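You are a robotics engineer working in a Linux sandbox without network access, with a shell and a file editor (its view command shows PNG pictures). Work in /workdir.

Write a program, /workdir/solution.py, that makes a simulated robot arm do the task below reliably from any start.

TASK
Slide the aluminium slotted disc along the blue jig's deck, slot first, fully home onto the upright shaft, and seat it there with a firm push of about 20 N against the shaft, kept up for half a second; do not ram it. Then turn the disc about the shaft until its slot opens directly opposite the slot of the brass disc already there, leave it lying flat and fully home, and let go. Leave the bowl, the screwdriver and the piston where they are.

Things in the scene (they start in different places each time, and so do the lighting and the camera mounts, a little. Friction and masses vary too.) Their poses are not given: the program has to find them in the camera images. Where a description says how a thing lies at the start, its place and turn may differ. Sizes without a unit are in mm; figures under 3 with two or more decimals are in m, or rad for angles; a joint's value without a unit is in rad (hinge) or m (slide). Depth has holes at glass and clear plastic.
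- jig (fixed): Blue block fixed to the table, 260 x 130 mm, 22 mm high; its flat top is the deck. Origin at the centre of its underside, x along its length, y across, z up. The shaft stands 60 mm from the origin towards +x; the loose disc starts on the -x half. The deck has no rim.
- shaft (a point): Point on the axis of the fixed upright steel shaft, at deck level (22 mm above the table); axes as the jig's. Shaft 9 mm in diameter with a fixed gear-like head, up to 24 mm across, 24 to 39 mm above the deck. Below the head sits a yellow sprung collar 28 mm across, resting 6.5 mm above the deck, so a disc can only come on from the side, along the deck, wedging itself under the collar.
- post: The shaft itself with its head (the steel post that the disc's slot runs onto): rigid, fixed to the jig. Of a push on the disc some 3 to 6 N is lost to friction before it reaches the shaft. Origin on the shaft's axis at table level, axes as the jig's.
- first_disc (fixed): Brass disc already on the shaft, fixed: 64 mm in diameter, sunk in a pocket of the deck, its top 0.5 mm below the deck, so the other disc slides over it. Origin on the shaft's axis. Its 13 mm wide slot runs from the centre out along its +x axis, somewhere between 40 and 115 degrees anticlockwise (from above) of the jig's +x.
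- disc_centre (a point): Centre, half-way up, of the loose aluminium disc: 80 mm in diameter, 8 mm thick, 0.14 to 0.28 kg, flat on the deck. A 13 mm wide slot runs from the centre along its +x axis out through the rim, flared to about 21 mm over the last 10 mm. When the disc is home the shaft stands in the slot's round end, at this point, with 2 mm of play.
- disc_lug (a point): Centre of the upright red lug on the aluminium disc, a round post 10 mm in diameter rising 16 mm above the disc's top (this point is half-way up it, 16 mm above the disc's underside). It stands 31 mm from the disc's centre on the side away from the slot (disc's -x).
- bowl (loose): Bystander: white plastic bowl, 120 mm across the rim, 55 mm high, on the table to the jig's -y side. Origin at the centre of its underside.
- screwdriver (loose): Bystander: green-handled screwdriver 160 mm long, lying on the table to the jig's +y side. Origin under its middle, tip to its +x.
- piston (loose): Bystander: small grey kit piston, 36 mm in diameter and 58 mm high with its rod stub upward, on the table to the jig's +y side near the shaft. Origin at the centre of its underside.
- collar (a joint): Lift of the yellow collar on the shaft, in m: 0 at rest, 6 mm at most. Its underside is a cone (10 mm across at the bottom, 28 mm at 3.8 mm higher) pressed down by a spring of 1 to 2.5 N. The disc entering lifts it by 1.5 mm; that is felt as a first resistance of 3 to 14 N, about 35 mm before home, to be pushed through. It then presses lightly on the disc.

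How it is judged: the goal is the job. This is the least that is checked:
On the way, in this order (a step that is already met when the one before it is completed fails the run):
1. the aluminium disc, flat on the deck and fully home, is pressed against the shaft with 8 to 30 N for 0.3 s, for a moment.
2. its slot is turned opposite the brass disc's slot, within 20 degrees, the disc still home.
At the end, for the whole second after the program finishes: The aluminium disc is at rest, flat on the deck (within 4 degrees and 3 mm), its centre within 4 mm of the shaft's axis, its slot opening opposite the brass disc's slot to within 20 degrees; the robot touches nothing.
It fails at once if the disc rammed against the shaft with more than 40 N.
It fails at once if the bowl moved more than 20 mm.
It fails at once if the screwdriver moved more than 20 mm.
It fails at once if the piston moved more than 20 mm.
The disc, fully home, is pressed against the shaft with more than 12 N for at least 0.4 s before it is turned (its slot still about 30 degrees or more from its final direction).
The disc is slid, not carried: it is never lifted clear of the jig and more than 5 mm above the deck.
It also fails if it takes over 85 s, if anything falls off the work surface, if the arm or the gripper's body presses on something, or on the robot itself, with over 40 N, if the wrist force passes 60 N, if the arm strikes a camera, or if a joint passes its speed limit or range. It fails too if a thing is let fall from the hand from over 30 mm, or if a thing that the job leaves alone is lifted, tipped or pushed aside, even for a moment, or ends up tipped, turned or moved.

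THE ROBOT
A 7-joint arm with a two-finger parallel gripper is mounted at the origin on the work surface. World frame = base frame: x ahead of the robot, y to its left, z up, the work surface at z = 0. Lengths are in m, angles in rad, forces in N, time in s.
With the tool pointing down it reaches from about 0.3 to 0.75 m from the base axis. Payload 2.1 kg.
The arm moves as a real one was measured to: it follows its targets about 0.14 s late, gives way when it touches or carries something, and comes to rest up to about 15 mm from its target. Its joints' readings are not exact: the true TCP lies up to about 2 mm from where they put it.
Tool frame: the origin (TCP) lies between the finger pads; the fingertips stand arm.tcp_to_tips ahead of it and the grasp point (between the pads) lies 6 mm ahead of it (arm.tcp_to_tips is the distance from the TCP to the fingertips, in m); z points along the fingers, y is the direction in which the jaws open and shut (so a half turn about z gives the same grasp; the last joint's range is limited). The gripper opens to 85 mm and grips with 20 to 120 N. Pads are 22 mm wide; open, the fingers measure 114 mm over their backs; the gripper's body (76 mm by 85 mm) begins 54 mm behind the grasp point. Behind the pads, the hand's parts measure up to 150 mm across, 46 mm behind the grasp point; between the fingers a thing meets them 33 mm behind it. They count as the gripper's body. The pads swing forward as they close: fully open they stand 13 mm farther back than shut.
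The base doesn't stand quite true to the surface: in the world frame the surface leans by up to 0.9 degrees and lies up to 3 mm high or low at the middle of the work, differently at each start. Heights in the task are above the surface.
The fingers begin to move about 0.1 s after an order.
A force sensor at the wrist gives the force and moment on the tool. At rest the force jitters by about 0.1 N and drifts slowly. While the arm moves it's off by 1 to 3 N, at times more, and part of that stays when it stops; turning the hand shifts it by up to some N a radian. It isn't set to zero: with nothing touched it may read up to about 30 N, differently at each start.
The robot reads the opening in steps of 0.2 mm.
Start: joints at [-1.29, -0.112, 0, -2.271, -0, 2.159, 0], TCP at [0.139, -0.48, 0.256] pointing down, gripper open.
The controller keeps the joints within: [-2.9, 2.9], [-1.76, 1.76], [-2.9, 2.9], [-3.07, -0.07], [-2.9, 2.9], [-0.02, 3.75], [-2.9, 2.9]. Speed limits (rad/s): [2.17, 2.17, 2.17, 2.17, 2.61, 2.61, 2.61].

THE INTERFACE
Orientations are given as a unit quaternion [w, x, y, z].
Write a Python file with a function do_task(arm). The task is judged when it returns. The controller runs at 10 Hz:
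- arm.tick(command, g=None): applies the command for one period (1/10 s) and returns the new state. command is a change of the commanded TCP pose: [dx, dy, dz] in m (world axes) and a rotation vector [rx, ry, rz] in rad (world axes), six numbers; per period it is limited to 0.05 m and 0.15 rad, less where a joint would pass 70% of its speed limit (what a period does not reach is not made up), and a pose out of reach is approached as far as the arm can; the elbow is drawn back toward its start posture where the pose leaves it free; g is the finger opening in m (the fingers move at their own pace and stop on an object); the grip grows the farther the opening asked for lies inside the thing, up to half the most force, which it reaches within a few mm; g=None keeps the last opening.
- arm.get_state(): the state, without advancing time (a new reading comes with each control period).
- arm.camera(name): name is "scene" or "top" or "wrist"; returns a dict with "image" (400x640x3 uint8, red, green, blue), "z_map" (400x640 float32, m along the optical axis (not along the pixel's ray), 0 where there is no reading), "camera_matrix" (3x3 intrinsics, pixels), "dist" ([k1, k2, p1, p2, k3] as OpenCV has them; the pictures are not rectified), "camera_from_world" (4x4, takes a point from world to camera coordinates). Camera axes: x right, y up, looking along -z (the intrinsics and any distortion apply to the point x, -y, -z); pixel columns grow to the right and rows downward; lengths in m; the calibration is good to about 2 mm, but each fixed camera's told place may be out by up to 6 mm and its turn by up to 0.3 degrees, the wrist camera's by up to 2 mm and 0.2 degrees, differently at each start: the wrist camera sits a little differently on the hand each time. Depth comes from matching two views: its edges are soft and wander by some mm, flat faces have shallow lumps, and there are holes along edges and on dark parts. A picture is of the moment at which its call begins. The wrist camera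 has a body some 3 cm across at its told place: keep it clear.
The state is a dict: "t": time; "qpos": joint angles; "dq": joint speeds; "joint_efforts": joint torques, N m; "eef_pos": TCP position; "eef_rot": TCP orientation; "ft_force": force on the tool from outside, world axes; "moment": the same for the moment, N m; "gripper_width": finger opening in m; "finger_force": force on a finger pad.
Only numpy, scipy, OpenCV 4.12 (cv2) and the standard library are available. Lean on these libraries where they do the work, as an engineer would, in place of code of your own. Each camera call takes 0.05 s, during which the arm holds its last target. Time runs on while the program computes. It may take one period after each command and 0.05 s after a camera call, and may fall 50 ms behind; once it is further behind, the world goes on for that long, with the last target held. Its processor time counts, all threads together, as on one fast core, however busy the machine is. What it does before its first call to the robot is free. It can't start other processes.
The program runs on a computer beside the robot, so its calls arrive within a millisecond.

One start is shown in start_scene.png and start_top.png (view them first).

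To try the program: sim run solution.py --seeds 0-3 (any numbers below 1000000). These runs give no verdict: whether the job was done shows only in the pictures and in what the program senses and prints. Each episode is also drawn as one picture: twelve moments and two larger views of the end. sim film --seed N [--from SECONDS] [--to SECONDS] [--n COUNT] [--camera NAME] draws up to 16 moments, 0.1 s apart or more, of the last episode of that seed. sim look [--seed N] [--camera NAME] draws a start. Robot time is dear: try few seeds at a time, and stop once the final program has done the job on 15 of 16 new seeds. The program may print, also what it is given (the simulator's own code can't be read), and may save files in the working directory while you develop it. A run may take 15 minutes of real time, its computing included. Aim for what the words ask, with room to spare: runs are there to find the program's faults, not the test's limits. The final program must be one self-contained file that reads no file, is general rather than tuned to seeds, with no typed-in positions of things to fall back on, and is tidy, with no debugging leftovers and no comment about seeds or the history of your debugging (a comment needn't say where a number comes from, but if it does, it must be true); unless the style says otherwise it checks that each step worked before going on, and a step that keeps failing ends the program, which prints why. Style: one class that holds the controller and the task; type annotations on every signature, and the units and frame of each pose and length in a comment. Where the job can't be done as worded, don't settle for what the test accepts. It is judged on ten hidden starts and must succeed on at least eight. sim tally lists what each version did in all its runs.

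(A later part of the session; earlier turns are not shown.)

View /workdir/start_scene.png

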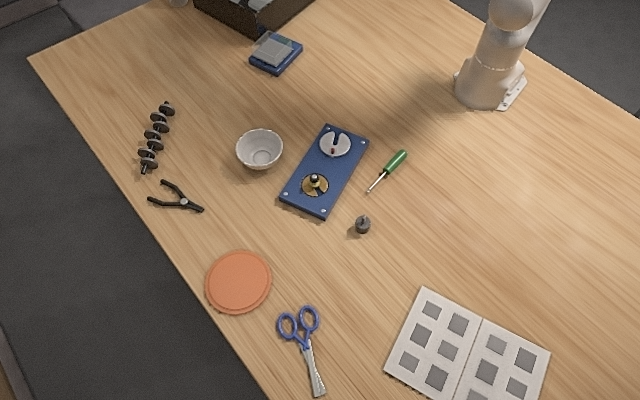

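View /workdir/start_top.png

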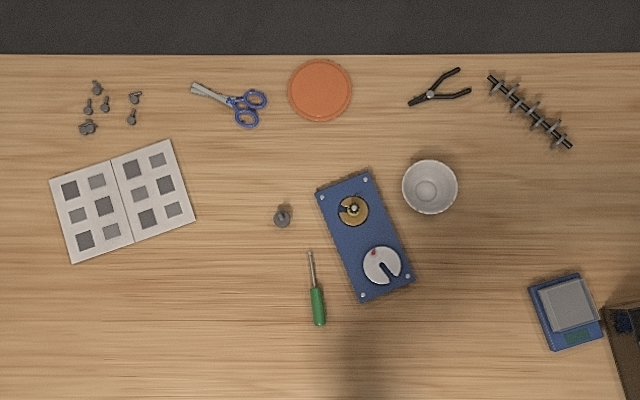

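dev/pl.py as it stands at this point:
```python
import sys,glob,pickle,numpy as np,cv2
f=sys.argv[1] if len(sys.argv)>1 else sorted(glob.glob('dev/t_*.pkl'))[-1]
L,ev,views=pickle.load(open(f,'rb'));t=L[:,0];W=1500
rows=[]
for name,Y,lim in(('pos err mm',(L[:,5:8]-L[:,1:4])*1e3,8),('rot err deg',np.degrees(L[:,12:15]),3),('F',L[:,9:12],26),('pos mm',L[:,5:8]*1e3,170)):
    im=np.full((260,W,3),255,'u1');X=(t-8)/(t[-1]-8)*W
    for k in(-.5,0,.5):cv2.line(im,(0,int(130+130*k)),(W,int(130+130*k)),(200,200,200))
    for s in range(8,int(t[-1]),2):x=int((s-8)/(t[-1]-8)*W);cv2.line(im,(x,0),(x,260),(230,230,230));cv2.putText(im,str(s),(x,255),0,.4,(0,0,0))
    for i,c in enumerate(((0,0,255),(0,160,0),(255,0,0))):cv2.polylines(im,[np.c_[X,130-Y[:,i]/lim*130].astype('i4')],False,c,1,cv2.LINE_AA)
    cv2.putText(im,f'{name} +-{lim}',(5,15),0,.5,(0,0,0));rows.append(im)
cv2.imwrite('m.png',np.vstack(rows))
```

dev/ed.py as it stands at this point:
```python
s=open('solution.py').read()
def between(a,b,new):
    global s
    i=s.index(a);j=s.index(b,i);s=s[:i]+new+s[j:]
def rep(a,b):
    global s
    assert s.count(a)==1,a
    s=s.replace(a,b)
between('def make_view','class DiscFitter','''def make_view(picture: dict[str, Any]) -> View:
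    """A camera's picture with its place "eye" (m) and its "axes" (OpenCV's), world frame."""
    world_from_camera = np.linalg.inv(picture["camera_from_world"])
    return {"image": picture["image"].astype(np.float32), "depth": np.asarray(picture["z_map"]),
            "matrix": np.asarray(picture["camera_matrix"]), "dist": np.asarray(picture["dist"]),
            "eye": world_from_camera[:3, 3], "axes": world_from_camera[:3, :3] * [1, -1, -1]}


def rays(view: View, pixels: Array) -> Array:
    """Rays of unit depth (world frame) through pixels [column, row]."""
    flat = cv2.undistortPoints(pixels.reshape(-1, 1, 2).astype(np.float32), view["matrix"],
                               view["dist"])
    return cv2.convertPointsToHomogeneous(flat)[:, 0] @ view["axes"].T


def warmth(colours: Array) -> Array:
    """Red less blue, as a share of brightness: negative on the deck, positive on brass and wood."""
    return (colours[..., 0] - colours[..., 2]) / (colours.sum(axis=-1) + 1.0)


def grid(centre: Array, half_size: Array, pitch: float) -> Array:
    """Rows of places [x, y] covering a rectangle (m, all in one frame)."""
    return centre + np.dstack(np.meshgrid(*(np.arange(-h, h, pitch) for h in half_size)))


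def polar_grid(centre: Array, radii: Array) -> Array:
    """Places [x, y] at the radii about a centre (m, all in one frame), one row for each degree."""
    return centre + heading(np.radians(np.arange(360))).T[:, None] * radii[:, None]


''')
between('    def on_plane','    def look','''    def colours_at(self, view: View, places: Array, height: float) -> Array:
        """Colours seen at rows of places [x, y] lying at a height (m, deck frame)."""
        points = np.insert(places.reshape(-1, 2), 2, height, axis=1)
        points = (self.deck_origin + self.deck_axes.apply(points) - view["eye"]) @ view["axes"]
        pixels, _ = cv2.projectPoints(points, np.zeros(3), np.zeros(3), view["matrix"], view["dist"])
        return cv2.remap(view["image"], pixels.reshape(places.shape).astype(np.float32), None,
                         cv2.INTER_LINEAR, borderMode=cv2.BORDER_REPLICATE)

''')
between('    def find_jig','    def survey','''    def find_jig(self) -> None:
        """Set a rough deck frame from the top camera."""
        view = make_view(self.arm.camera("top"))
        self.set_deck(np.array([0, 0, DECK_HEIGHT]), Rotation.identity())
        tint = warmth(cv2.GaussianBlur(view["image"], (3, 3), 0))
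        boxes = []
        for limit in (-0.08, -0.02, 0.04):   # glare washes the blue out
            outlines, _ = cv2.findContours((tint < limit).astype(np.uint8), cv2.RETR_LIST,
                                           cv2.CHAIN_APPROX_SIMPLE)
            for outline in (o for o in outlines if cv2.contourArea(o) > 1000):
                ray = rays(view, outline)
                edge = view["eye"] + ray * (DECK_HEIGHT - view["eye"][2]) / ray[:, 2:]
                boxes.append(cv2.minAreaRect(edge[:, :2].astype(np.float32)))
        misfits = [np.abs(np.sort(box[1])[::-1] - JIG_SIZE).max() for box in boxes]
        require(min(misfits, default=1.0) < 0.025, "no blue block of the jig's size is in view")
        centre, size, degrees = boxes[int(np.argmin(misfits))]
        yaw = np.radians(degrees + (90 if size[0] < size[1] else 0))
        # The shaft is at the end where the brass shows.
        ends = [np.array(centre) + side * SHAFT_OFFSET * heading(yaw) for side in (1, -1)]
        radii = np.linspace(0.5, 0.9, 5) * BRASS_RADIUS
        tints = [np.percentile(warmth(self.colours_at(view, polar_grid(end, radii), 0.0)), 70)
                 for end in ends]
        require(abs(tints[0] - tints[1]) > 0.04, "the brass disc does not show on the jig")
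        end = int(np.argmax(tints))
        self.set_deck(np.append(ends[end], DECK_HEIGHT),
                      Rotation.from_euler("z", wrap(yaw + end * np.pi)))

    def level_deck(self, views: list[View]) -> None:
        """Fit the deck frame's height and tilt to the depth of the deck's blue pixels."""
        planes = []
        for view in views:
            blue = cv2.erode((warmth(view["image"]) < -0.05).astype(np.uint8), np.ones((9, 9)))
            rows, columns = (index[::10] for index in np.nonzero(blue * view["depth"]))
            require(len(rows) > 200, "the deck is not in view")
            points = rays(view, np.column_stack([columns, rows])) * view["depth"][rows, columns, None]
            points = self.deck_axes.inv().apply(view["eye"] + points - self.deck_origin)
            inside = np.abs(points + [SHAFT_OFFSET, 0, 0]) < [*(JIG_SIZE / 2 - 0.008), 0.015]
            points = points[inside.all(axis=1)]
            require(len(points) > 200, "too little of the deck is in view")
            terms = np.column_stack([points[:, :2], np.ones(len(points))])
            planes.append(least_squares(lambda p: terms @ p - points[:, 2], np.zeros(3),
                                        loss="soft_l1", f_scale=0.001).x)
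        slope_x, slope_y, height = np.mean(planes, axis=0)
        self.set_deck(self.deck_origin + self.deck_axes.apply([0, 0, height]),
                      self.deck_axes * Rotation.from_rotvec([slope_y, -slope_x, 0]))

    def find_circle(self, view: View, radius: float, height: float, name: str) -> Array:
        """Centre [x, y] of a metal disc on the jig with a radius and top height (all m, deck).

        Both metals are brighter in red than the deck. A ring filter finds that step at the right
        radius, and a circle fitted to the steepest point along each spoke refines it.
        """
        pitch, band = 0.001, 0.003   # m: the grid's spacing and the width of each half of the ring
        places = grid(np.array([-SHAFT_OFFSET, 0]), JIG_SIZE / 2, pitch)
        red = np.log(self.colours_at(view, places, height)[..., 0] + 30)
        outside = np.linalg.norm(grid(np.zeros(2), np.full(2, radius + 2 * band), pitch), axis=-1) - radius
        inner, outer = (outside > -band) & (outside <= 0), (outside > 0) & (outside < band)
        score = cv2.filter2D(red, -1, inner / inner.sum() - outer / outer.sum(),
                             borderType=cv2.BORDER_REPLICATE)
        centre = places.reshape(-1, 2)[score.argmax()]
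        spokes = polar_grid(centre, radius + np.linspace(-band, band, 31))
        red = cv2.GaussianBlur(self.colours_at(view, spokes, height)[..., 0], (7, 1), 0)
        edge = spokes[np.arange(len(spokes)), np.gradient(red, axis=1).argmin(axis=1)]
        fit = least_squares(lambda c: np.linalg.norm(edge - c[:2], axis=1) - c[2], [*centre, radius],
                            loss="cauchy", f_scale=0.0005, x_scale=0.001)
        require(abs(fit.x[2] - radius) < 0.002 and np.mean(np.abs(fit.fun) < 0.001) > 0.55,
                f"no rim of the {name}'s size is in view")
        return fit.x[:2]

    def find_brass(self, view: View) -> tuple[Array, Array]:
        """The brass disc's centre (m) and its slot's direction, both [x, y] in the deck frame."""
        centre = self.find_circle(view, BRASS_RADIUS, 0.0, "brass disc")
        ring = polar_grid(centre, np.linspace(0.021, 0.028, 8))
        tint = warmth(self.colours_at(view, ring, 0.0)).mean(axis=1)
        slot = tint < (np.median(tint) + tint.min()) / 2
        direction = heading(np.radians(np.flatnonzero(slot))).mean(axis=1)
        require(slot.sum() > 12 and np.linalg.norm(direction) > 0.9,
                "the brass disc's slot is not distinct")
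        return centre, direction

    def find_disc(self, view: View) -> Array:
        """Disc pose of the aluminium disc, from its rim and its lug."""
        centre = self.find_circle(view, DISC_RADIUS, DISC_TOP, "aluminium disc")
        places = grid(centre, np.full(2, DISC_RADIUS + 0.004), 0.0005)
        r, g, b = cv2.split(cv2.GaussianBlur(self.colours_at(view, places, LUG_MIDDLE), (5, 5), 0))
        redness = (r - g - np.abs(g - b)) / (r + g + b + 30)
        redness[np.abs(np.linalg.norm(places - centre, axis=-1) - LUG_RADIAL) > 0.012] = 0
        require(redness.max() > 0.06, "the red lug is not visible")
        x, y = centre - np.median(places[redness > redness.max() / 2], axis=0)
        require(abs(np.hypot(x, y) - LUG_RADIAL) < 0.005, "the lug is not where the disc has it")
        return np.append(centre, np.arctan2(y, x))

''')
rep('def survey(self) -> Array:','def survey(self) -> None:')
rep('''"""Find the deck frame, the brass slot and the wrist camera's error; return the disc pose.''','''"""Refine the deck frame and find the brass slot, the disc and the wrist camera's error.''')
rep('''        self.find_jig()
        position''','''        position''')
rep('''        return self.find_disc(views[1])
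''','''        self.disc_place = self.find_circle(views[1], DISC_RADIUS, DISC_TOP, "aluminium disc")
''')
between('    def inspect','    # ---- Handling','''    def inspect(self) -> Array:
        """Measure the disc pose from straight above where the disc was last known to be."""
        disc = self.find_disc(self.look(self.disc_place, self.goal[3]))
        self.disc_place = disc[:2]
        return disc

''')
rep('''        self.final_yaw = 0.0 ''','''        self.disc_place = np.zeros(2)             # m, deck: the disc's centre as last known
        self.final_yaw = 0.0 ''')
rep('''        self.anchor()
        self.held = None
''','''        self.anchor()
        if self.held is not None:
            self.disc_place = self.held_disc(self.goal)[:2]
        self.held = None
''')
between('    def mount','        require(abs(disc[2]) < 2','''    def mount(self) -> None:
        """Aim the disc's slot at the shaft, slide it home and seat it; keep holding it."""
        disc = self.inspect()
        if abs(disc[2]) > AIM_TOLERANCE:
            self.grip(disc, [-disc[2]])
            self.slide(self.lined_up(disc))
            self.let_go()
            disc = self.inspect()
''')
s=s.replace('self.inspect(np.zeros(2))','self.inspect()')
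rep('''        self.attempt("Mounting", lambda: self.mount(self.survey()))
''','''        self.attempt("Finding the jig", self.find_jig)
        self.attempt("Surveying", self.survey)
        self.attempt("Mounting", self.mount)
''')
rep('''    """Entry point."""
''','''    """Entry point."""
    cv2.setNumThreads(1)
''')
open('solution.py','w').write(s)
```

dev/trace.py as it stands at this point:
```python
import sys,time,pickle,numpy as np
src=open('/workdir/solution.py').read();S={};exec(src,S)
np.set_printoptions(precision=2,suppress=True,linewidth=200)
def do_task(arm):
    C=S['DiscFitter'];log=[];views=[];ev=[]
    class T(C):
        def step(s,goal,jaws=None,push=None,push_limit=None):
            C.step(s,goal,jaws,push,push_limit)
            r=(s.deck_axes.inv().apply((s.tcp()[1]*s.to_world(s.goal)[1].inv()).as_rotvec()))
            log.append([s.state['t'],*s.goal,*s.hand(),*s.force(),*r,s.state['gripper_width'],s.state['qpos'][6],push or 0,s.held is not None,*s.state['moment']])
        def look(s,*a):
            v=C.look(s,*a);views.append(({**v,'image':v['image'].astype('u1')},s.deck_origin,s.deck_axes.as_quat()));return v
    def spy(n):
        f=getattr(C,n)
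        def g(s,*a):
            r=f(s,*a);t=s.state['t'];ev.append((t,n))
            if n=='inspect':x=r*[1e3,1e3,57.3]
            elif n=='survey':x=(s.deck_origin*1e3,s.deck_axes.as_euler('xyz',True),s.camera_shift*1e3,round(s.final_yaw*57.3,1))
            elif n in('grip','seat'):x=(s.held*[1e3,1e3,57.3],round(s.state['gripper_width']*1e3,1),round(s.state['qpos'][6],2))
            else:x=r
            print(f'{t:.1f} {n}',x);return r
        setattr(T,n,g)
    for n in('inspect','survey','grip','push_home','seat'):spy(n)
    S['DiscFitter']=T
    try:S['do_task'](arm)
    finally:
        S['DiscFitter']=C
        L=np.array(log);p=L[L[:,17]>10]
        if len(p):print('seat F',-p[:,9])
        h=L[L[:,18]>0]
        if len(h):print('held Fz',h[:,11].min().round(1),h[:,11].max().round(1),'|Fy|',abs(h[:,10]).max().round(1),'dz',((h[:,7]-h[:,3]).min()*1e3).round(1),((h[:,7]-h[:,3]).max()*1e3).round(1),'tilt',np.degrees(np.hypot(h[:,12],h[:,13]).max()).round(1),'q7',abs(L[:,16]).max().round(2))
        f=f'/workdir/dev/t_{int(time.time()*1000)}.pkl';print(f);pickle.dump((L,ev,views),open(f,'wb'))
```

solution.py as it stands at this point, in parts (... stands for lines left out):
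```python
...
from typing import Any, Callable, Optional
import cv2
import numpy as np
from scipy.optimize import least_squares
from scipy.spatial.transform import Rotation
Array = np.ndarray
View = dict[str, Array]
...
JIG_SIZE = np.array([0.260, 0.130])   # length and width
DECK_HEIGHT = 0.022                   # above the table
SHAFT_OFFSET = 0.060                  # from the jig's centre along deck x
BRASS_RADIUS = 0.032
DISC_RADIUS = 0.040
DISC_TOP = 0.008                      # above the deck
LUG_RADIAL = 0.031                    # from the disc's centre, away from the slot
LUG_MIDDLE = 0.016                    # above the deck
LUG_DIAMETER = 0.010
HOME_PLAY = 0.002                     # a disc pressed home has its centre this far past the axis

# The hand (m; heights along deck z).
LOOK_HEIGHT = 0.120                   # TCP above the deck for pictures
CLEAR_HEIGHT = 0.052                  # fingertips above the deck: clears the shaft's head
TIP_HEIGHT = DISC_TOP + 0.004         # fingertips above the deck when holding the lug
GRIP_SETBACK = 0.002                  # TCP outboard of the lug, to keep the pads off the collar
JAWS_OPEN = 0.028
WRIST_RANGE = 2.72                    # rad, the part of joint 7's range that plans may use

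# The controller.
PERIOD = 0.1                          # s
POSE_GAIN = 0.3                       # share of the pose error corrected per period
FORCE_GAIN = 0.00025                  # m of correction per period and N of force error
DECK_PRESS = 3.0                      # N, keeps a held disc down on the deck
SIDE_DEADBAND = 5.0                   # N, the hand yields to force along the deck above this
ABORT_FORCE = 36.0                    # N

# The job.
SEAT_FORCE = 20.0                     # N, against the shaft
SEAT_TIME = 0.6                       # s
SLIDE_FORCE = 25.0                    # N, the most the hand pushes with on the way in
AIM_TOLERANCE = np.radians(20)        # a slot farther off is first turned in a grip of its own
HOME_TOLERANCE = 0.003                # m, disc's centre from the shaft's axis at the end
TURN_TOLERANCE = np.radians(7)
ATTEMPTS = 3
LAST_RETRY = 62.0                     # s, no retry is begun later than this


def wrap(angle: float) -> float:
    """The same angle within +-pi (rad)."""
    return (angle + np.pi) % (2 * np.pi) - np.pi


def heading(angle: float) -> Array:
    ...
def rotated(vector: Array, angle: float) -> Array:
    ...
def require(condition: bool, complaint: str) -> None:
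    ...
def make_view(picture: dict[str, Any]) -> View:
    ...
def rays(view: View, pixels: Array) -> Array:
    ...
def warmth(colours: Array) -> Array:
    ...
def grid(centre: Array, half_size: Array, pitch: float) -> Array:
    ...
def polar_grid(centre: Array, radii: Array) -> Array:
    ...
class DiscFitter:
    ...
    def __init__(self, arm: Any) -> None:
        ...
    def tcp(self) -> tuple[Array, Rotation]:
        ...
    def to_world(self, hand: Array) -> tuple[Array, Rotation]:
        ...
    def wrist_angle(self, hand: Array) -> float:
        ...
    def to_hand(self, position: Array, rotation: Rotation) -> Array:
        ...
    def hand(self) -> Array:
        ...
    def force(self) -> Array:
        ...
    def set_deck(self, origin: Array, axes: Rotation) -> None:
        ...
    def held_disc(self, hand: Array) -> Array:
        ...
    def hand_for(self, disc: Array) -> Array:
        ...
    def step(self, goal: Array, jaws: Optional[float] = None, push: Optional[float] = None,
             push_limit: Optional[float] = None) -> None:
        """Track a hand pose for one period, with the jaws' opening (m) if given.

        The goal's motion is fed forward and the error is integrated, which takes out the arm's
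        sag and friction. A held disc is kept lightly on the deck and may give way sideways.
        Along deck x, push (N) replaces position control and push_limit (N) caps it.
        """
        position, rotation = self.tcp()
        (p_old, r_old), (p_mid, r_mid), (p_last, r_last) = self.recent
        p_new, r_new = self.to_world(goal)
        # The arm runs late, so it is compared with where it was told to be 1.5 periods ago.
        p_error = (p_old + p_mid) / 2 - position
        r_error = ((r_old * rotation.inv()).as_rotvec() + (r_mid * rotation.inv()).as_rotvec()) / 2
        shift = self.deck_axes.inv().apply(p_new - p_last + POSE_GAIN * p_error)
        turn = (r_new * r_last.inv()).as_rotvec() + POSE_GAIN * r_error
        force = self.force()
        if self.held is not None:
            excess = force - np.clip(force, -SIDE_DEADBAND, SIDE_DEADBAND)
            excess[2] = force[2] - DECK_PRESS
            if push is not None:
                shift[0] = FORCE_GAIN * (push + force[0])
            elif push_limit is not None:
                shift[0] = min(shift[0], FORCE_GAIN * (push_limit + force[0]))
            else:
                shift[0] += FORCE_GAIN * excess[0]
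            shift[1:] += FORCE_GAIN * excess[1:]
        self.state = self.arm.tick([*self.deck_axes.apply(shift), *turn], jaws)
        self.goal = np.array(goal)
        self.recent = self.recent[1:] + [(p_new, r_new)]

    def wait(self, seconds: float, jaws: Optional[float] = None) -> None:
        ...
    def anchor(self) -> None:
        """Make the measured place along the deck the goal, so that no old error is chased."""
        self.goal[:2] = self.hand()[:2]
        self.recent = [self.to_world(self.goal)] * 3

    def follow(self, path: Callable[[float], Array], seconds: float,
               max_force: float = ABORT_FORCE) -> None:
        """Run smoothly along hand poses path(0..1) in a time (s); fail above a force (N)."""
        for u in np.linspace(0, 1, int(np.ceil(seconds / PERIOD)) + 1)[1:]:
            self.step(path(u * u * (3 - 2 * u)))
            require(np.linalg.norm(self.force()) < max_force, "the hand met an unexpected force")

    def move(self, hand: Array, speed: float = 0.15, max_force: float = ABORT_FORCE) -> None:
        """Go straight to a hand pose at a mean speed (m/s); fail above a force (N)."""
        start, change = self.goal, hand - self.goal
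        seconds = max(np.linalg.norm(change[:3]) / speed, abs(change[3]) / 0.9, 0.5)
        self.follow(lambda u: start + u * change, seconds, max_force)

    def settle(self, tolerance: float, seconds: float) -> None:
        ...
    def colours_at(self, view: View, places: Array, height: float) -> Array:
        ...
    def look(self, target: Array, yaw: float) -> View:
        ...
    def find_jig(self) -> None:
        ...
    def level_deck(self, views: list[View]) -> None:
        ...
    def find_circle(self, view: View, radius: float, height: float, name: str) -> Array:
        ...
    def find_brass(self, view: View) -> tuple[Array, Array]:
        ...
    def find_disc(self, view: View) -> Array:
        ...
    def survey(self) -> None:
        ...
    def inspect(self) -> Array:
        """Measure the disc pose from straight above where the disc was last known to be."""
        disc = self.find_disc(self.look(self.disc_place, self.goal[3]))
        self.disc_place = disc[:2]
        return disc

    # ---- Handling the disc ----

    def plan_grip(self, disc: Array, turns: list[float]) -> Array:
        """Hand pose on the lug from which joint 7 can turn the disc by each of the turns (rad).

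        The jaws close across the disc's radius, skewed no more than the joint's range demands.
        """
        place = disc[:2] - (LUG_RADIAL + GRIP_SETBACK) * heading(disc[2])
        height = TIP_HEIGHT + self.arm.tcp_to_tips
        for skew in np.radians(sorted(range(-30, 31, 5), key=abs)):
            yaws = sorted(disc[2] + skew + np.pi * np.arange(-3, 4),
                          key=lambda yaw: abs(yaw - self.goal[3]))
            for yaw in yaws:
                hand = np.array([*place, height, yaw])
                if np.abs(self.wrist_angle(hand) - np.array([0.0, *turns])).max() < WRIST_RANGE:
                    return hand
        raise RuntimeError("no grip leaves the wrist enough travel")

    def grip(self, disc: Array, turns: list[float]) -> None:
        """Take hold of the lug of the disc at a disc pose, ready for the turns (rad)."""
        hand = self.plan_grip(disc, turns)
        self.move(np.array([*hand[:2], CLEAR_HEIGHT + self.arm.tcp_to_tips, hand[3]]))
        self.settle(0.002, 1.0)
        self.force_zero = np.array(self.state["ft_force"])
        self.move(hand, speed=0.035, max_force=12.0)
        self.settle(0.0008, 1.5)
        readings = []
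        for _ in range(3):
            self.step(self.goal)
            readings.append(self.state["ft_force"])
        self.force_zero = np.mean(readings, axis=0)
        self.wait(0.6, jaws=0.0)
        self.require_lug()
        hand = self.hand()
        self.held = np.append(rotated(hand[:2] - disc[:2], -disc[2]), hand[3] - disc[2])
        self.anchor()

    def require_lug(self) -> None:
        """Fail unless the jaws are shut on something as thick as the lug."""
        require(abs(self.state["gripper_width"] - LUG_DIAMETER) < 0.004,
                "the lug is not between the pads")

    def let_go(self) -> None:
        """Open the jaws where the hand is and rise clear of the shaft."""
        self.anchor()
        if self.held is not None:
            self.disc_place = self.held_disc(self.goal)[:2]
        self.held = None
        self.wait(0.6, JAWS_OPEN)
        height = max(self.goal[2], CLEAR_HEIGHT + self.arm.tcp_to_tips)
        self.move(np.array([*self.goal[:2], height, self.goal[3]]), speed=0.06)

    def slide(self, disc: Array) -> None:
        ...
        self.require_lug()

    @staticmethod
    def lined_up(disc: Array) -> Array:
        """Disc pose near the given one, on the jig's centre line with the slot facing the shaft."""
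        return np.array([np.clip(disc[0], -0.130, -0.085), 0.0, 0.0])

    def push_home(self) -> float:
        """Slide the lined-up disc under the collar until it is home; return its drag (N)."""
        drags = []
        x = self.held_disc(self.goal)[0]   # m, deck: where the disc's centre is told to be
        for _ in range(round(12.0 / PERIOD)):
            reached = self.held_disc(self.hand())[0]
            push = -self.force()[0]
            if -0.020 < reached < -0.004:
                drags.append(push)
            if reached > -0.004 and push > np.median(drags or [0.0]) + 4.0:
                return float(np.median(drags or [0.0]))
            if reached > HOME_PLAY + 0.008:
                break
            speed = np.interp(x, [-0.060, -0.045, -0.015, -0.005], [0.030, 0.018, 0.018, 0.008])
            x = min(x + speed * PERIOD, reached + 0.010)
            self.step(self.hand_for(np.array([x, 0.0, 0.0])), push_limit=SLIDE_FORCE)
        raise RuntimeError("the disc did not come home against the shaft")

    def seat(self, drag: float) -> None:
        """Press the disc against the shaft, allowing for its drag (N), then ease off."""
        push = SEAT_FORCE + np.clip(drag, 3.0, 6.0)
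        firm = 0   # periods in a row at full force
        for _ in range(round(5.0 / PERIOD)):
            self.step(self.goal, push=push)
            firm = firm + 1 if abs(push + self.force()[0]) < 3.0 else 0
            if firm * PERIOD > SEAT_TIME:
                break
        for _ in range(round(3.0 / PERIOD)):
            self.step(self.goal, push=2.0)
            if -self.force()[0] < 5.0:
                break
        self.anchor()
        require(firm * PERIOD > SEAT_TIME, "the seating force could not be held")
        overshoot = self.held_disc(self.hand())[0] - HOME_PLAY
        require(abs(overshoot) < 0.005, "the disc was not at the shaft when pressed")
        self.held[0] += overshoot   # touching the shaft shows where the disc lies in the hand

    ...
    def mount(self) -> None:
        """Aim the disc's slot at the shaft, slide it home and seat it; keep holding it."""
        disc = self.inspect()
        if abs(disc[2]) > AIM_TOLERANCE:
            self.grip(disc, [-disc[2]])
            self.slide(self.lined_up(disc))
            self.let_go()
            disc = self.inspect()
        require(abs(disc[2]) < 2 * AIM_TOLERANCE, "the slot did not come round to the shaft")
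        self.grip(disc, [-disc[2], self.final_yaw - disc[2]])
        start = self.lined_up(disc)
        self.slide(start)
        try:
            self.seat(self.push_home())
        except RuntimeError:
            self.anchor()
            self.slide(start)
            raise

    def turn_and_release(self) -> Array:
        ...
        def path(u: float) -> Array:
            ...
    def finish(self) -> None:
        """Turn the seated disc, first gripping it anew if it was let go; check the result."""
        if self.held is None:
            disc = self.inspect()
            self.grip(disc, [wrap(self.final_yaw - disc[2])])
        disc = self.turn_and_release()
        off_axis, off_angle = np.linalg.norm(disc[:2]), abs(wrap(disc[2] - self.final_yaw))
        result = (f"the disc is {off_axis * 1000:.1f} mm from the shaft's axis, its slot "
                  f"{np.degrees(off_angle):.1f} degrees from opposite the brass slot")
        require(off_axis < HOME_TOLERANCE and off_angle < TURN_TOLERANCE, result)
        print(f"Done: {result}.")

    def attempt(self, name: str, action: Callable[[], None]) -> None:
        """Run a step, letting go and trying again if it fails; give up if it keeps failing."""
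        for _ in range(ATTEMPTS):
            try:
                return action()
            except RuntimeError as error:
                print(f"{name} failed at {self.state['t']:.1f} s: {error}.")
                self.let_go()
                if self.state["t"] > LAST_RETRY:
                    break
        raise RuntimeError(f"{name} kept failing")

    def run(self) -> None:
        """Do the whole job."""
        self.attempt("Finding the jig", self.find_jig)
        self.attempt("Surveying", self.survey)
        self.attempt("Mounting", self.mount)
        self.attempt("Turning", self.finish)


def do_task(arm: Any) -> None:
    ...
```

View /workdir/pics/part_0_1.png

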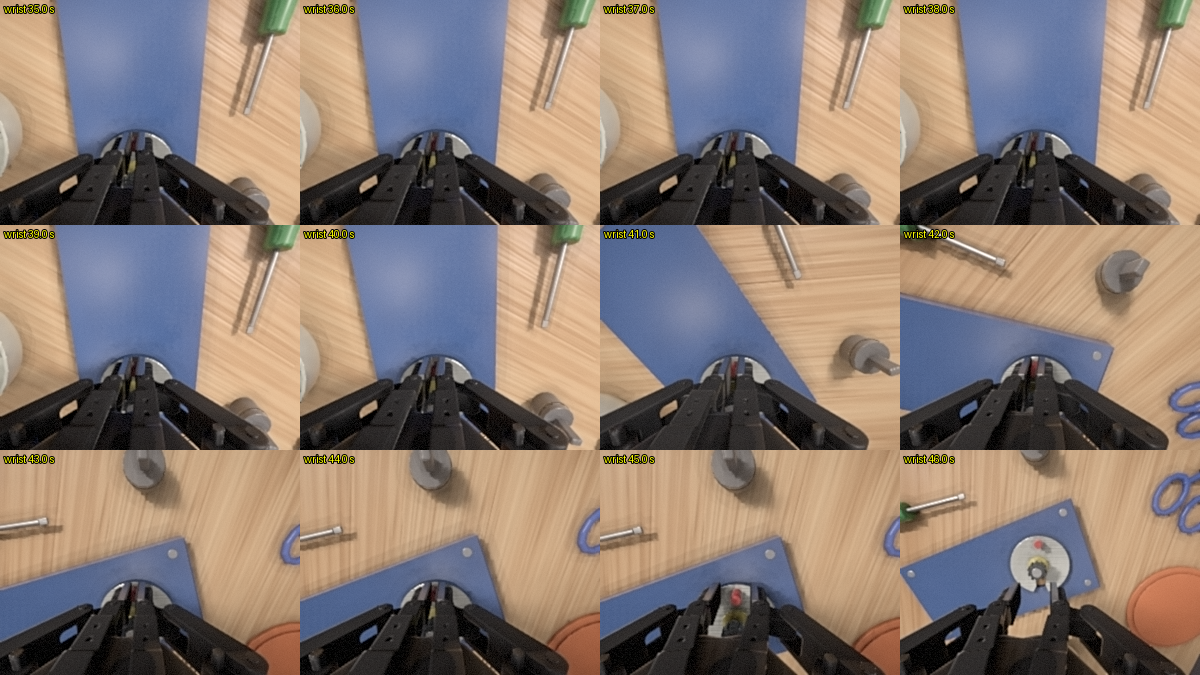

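```bash
cd /workdir; cat > dev/ed2.py <<'E'
exec(open('dev/ed.py').read().split("between('def make_view'")[0])
rep('''LUG_DIAMETER = 0.010
''','')
rep('''JAWS_OPEN = 0.028
''','''JAWS_OPEN = 0.028
JAWS_ON_LUG = (0.003, 0.013)          # openings read with the 10 mm lug squeezed in the pads
''')
rep('''DECK_PRESS = 3.0 ''','''FORCE_STEP = 0.0015                   # m per period at most when pushing: the hand stays upright
DECK_PRESS = 3.0 ''')
rep('''ABORT_FORCE =''','''SLACK_DEADBAND = 1.0                  # N, the same while unloading the arm before a release
ABORT_FORCE =''')
rep('''SEAT_TIME = 0.6                       # s
''','''SEAT_LOSS = 4.5                       # N of the hand's push that friction takes
SEAT_PERIODS = 7                      # readings in a row at full force, spanning 0.6 s
CONTACT_FORCE = 9.0                   # N, more than the disc's drag once under the collar
''')
rep('''push_limit: Optional[float] = None) -> None:''','''push_limit: Optional[float] = None, slack: bool = False) -> None:''')
rep('''        Along deck x, push (N) replaces position control and push_limit (N) caps it.
''','''        Along deck x, push (N) replaces position control and push_limit (N) caps it. With slack
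        the hand gives way to nearly all force.
''')
rep('''            excess = force - np.clip(force, -SIDE_DEADBAND, SIDE_DEADBAND)
            excess[2] = force[2] - DECK_PRESS
''','''            deadband, press = (SLACK_DEADBAND, 0.0) if slack else (SIDE_DEADBAND, DECK_PRESS)
            excess = force - np.clip(force, -deadband, deadband)
            excess[2] = force[2] - press
''')
rep('''shift[0] = FORCE_GAIN * (push + force[0])''','''shift[0] = np.clip(FORCE_GAIN * (push + force[0]), -FORCE_STEP, FORCE_STEP)''')
rep('''abs(self.state["gripper_width"] - LUG_DIAMETER) < 0.004,''','''JAWS_ON_LUG[0] < self.state["gripper_width"] < JAWS_ON_LUG[1],''')
rep('''        """Open the jaws where the hand is and rise clear of the shaft."""
        self.anchor()
        if self.held is not None:
''','''        """Unload the arm so that it does not spring, open the jaws and rise clear of the shaft."""
        self.anchor()
        if self.held is not None:
            for _ in range(round(0.9 / PERIOD)):
                self.step(self.goal, slack=True)
''')
between('    def push_home','        overshoot =','''    def push_home(self) -> None:
        """Slide the lined-up disc under the collar, slowing down until it touches the shaft."""
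        x = self.held_disc(self.goal)[0]   # m, deck: where the disc's centre is told to be
        for _ in range(round(12.0 / PERIOD)):
            reached = self.held_disc(self.hand())[0]
            if reached > -0.004 and -self.force()[0] > CONTACT_FORCE:
                return
            if reached > HOME_PLAY + 0.008:
                break
            speed = np.interp(x, [-0.060, -0.045, -0.015, -0.005], [0.025, 0.018, 0.018, 0.008])
            x = min(x + speed * PERIOD, reached + 0.010)
            self.step(self.hand_for(np.array([x, 0.0, 0.0])), push_limit=SLIDE_FORCE)
        raise RuntimeError("the disc did not come home against the shaft")

    def seat(self) -> None:
        """Press the disc firmly against the shaft, keep that up, then ease off."""
        push = SEAT_FORCE + SEAT_LOSS
        firm = 0   # readings in a row at full force
        for _ in range(round(6.0 / PERIOD)):
            self.step(self.goal, push=push)
            firm = firm + 1 if abs(push + self.force()[0]) < 2.5 else 0
            if firm == SEAT_PERIODS:
                break
        for _ in range(round(4.0 / PERIOD)):
            self.step(self.goal, push=2.0)
            if -self.force()[0] < 5.0:
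                break
        self.anchor()
        require(firm == SEAT_PERIODS, "the seating force could not be held")
''')
rep('''            self.seat(self.push_home())
''','''            self.push_home()
            self.seat()
''')
open('solution.py','w').write(s)
E
python3 dev/ed2.py; sed -i 's/push_limit=None):/push_limit=None,slack=False):/; s/push,push_limit)/push,push_limit,slack)/' dev/trace.py; sim run dev/trace.py --seeds 0,5,6 || sim run dev/trace.py --seeds 4-6
```

```text
seed 0: ran (37.83 s, 0.13 s of it while the program computed)
  peaks (forces smoothed over 0.04 s; joint_speed as a share of its limit): {'wrist_N': 27.76, 'joint_speed': 0.51}
  printed:
    8.2 survey (array([663.69, -31.93,  26.61]), array([  0.51,   0.18, -33.56]), array([ 0.81, -0.13, -0.02]), np.float64(-85.5))
    9.5 inspect [-117.4    -4.14  -10.06]
    14.4 grip (array([-32.24,   0.93, 180.  ]), 6.2, np.float64(-2.26))
    23.0 push_home None
    29.2 seat (array([-32.41,   0.93, 180.  ]), 6.2, np.float64(-2.59))
    36.5 inspect [  1.85   0.34 -85.47]
    Done: the disc is 1.9 mm from the shaft's axis, its slot 0.0 degrees from opposite the brass slot.
    seat F [10.39 10.73 10.9  11.21 11.55 11.96 12.55 12.68 13.68 14.52 15.28 16.15 16.82 17.68 18.49 19.17 20.18 21.07 21.65 22.67 23.7  24.62 25.48 25.78 25.6  25.01]
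    held Fz -3.1 10.0 |Fy| 3.4 dz -0.3 0.6 tilt 1.0 q7 2.59
    /workdir/dev/t_1799216070089.pkl
seed 5: ran (54.24 s, 0.19 s of it while the program computed)
  peaks (forces smoothed over 0.04 s; joint_speed as a share of its limit): {'wrist_N': 26.92, 'joint_speed': 0.47}
  printed:
    8.5 survey (array([577.76, 142.81,  24.04]), array([  0.78,   0.1 , -14.97]), array([ 3.24,  0.28, -0.1 ]), np.float64(-136.8))
    10.0 inspect [-132.61   -0.06 -135.64]
    15.4 grip (array([-33.89,   0.2 , 179.98]), 6.7, np.float64(-0.14))
    23.3 inspect [-127.52   -3.61   -0.  ]
    28.5 grip (array([-32.4 ,   0.82, 180.03]), 6.7, np.float64(-2.5))
    37.8 push_home None
    43.8 seat (array([-31.29,   0.82, 180.03]), 6.7, np.float64(-2.63))
    52.9 inspect [   0.15   -0.27 -138.23]
    Done: the disc is 0.3 mm from the shaft's axis, its slot 1.5 degrees from opposite the brass slot.
    seat F [10.53 10.9  11.16 11.6  11.95 12.43 12.71 13.09 13.88 14.78 15.5  16.31 17.07 17.91 18.59 19.39 20.32 20.94 21.79 22.83 23.67 24.52 25.28 25.27 25.04 24.99]
    held Fz -3.4 8.6 |Fy| 3.4 dz -1.9 -0.7 tilt 0.9 q7 2.64
    /workdir/dev/t_1799216087104.pkl
seed 6: ran (48.82 s, 0.17 s of it while the program computed)
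  peaks (forces smoothed over 0.04 s; joint_speed as a share of its limit): {'wrist_N': 28.0, 'joint_speed': 0.46}
  printed:
    8.1 survey (array([617.29, -17.74,  27.12]), array([ 0.07,  0.5 , -8.48]), array([ 1.8 ,  0.11, -0.04]), np.float64(-115.8))
    9.3 inspect [-93.95  -7.36  27.8 ]
    14.6 grip (array([-32.45,  -0.15,  -0.03]), 6.4, np.float64(-0.38))
    19.5 inspect [-95.42  -0.23   0.91]
    24.9 grip (array([-33.2 ,  -0.31,  -0.05]), 5.9, np.float64(0.13))
    32.6 push_home None
    38.9 seat (array([-32.58,  -0.31,  -0.05]), 5.9, np.float64(0.12))
    47.4 inspect [   0.1    -0.07 -116.17]
    Done: the disc is 0.1 mm from the shaft's axis, its slot 0.4 degrees from opposite the brass slot.
    seat F [10.43 10.86 11.12 11.58 11.88 12.46 12.74 13.26 13.67 14.33 15.28 16.12 16.98 17.64 18.53 19.29 20.03 20.76 21.56 22.33 23.11 24.   25.04 26.21 26.12 25.81]
    held Fz -1.5 11.0 |Fy| 1.4 dz -1.7 1.2 tilt 1.0 q7 2.15
    /workdir/dev/t_1799216083162.pkl
seed 0 drawn, picture: /workdir/pics/film_8_0.png
seed 5 drawn, picture: /workdir/pics/film_8_5.png
seed 6 drawn, picture: /workdir/pics/film_8_6.png
3 run
```

```bash
cd /workdir; cat > dev/ed3.py <<'E'
exec(open('dev/ed.py').read().split("between('def make_view'")[0])
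between('    def plan_grip','        self.move(np.array([*hand[:2], CLEAR','''    def plan_grip(self, disc: Array, stops: list[Array]) -> Array:
        """Hand pose on the lug from which joint 7 can take the disc to each stop (disc poses).

        The jaws close across the disc's radius, skewed no more than the joint's range demands.
        """
        height = TIP_HEIGHT + self.arm.tcp_to_tips
        for skew in np.radians(sorted(range(-30, 31, 5), key=abs)):
            for twist in sorted(skew + np.pi * np.arange(-3, 4),
                                key=lambda angle: abs(disc[2] + angle - self.goal[3])):
                hands = [np.array([*(pose[:2] - (LUG_RADIAL + GRIP_SETBACK) * heading(pose[2])),
                                   height, pose[2] + twist]) for pose in [disc, *stops]]
                if all(abs(self.wrist_angle(hand)) < WRIST_RANGE for hand in hands):
                    return hands[0]
        raise RuntimeError("no grip leaves the wrist enough travel")

    def grip(self, disc: Array, stops: list[Array]) -> None:
        """Take hold of the lug of the disc at a disc pose, ready to take it to the stops."""
        hand = self.plan_grip(disc, stops)
''')
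rep('self.grip(disc, [-disc[2]])','self.grip(disc, [self.lined_up(disc)])')
rep('''        self.grip(disc, [-disc[2], self.final_yaw - disc[2]])
        start = self.lined_up(disc)
''','''        start = self.lined_up(disc)
        self.grip(disc, [start, np.zeros(3), np.array([0, 0, self.final_yaw])])
''')
rep('self.grip(disc, [wrap(self.final_yaw - disc[2])])','self.grip(disc, [np.array([0, 0, disc[2] + wrap(self.final_yaw - disc[2])])])')
open('solution.py','w').write(s)
E
python3 dev/ed3.py; python3 dev/pl.py dev/t_1799216087104.pkl
```

View /workdir/m.png

View /workdir/pics/film_8_5.png

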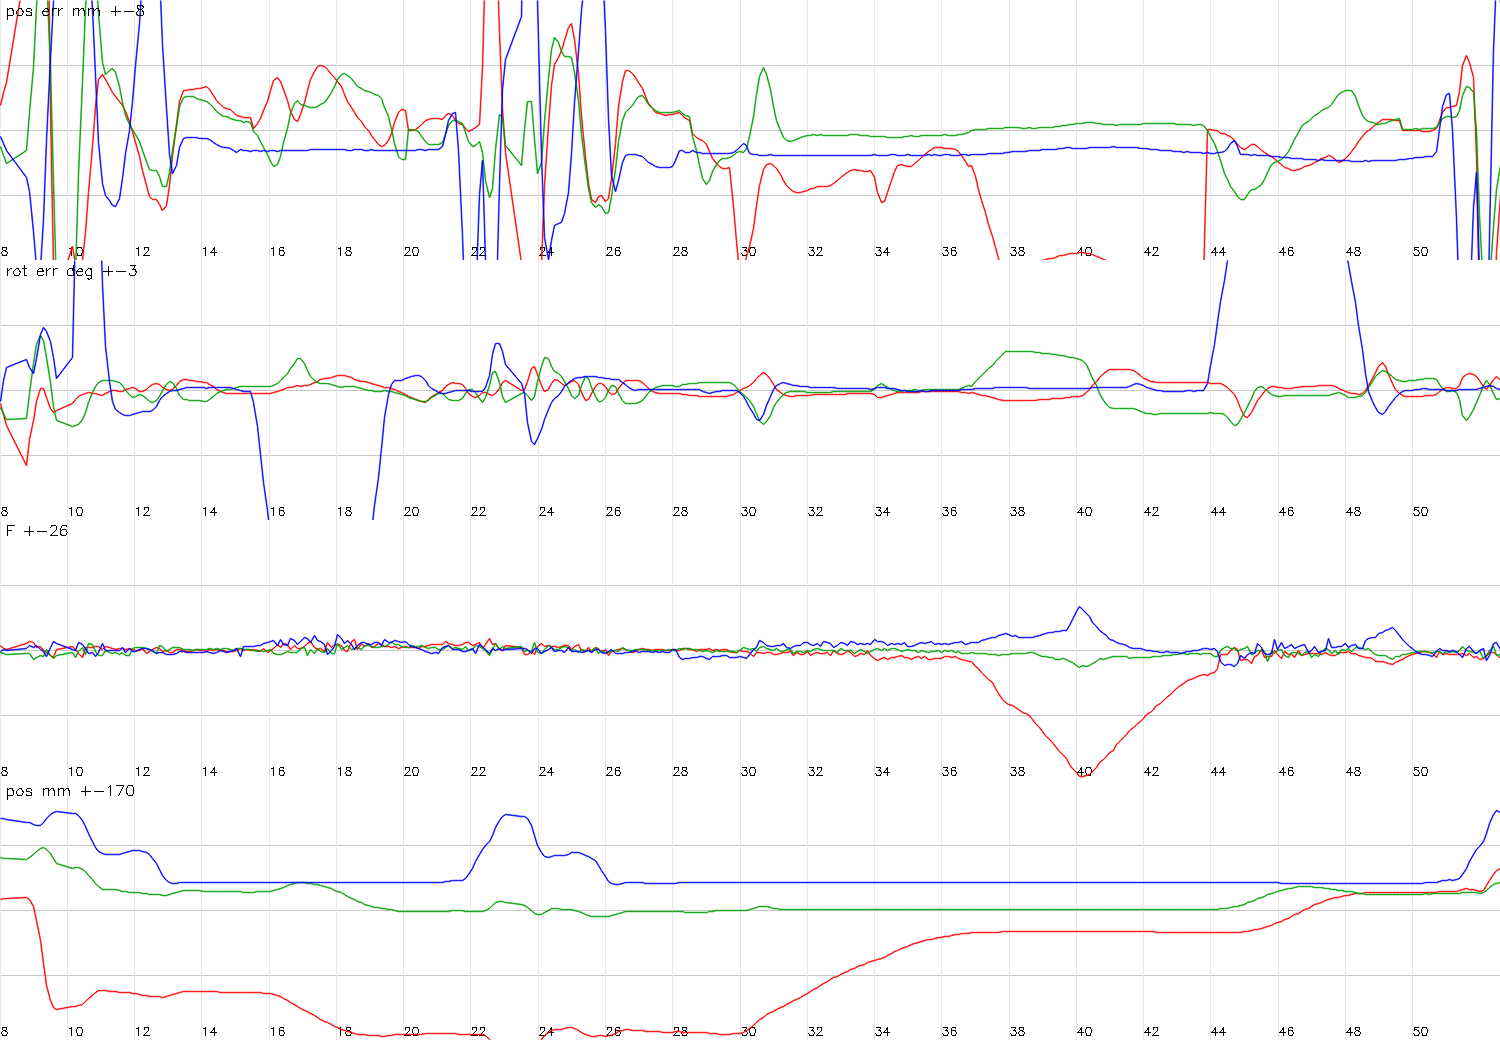

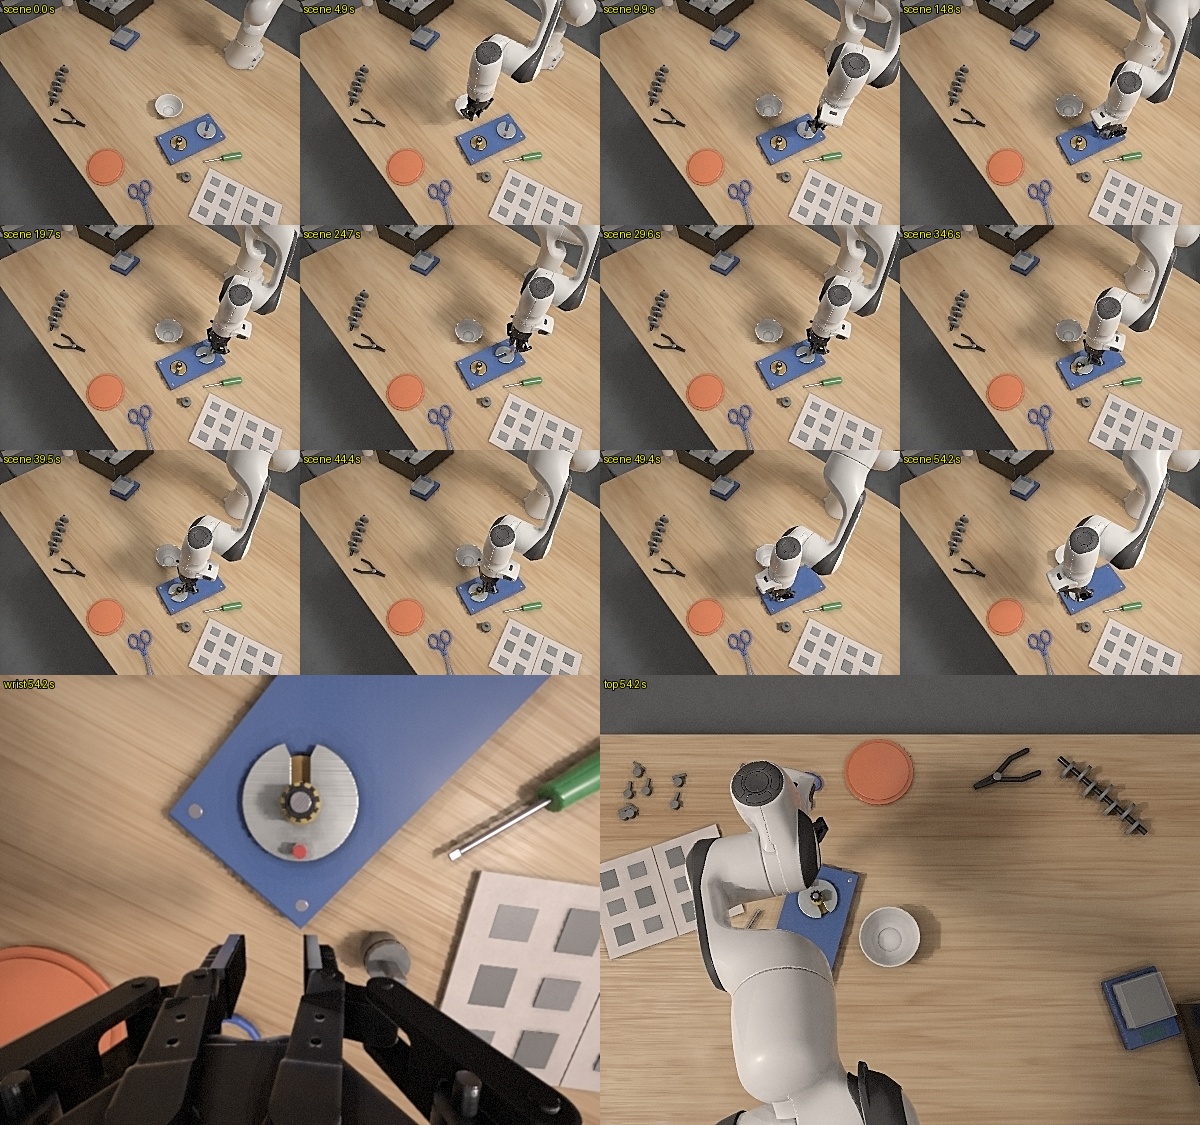

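```bash
cd /workdir; cat > dev/ed4.py <<'E'
exec(open('dev/ed.py').read().split("between('def make_view'")[0])
rep('''        """Make the measured place along the deck the goal, so that no old error is chased."""
        self.goal[:2] = self.hand()[:2]''','''        """Make the measured position the goal, so that no old error is chased."""
        self.goal[:3] = self.hand()[:3]''')
rep('def move(self, hand: Array, speed: float = 0.15,','def move(self, hand: Array, speed: float,')
rep('abs(change[3]) / 0.9, 0.5)','abs(change[3]) / 0.9, 0.8)')
rep('CLEAR_HEIGHT + self.arm.tcp_to_tips, hand[3]]))','CLEAR_HEIGHT + self.arm.tcp_to_tips, hand[3]]), speed=0.08)')
rep('speed=0.035','speed=0.022')
rep('''LAST_RETRY = 62.0                     # s, no retry is begun later than this
''','''TIME_LIMIT = 85.0                     # s
''')
rep('''action: Callable[[], None]) -> None:
        """Run a step, letting go and trying again if it fails; give up if it keeps failing."""''','''action: Callable[[], None], time_needed: float) -> None:
        """Run a step; if it fails, let go and retry while the time needed to finish (s) is left."""''')
rep('''                if self.state["t"] > LAST_RETRY:
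                    break
''','''                require(self.state["t"] + time_needed < TIME_LIMIT, "no time is left for another try")
''')
rep('self.find_jig)','self.find_jig, 55.0)');rep('self.survey)','self.survey, 50.0)');rep('self.mount)','self.mount, 30.0)');rep('self.finish)','self.finish, 16.0)')
open('solution.py','w').write(s)
E
python3 dev/ed4.py
python3 - <<'E'
s=open('dev/trace.py').read()
s=s.replace("    S['DiscFitter']=T\n","""    n=[0,0];insp=T.inspect;tr=T.turn_and_release
    def bad(s):
        d=insp(s);n[0]+=1
        if n[0]==1:
            a=np.radians(12);lug=d[:2]-.031*S['heading'](d[2]);d=np.append(lug+.031*S['heading'](d[2]+a),d[2]+a)
        return d
    def short(s):
        n[1]+=1;f=s.final_yaw
        if n[1]==1:s.final_yaw+=.3
        r=tr(s);s.final_yaw=f;return r
    T.inspect=bad;T.turn_and_release=short
    S['DiscFitter']=T\n""")
open('dev/fault.py','w').write(s)
E
sim run dev/fault.py --seeds 0; python3 dev/pl.py
```

View /workdir/m.png

```text
seed 0: ran (77.05 s, 0.2 s of it while the program computed)
  peaks (forces smoothed over 0.04 s; joint_speed as a share of its limit): {'wrist_N': 28.24, 'joint_speed': 0.48}
  printed:
    8.2 survey (array([663.69, -31.93,  26.61]), array([  0.51,   0.18, -33.56]), array([ 0.81, -0.13, -0.02]), np.float64(-85.5))
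    9.7 inspect [-117.41   -4.15   -9.31]
    16.4 grip (array([-32.93,   0.54,  -0.02]), 6.4, np.float64(0.6))
    Mounting failed at 32.3 s: the disc did not come home against the shaft.
    36.0 inspect [-117.9    -6.26  -11.84]
    40.6 grip (array([-32.37,   0.9 ,   0.01]), 6.2, np.float64(0.87))
    49.3 push_home None
    55.3 seat (array([-32.2 ,   0.9 ,   0.01]), 6.2, np.float64(0.56))
    62.4 inspect [  1.89   0.2  -69.56]
    Turning failed at 62.4 s: the disc is 1.9 mm from the shaft's axis, its slot 15.9 degrees from opposite the brass slot.
    65.3 inspect [  1.91   0.19 -69.56]
    70.4 grip (array([-32.67,  -0.18,   0.02]), 6.2, np.float64(1.79))
    75.7 inspect [  0.41  -0.62 -85.47]
    Done: the disc is 0.7 mm from the shaft's axis, its slot 0.0 degrees from opposite the brass slot.
    seat F [10.58 10.97 11.24 11.58 11.86 12.35 12.71 13.15 14.05 14.89 15.67 16.64 17.49 18.23 19.09 19.78 20.59 21.4  22.33 23.42 24.5  25.44 25.65 25.47 24.91]
    held Fz -2.7 10.3 |Fy| 3.0 dz -2.1 2.3 tilt 2.7 q7 2.11
    /workdir/dev/t_1799216272476.pkl
seed 0 drawn, picture: /workdir/pics/film_9_0.png
1 run
```

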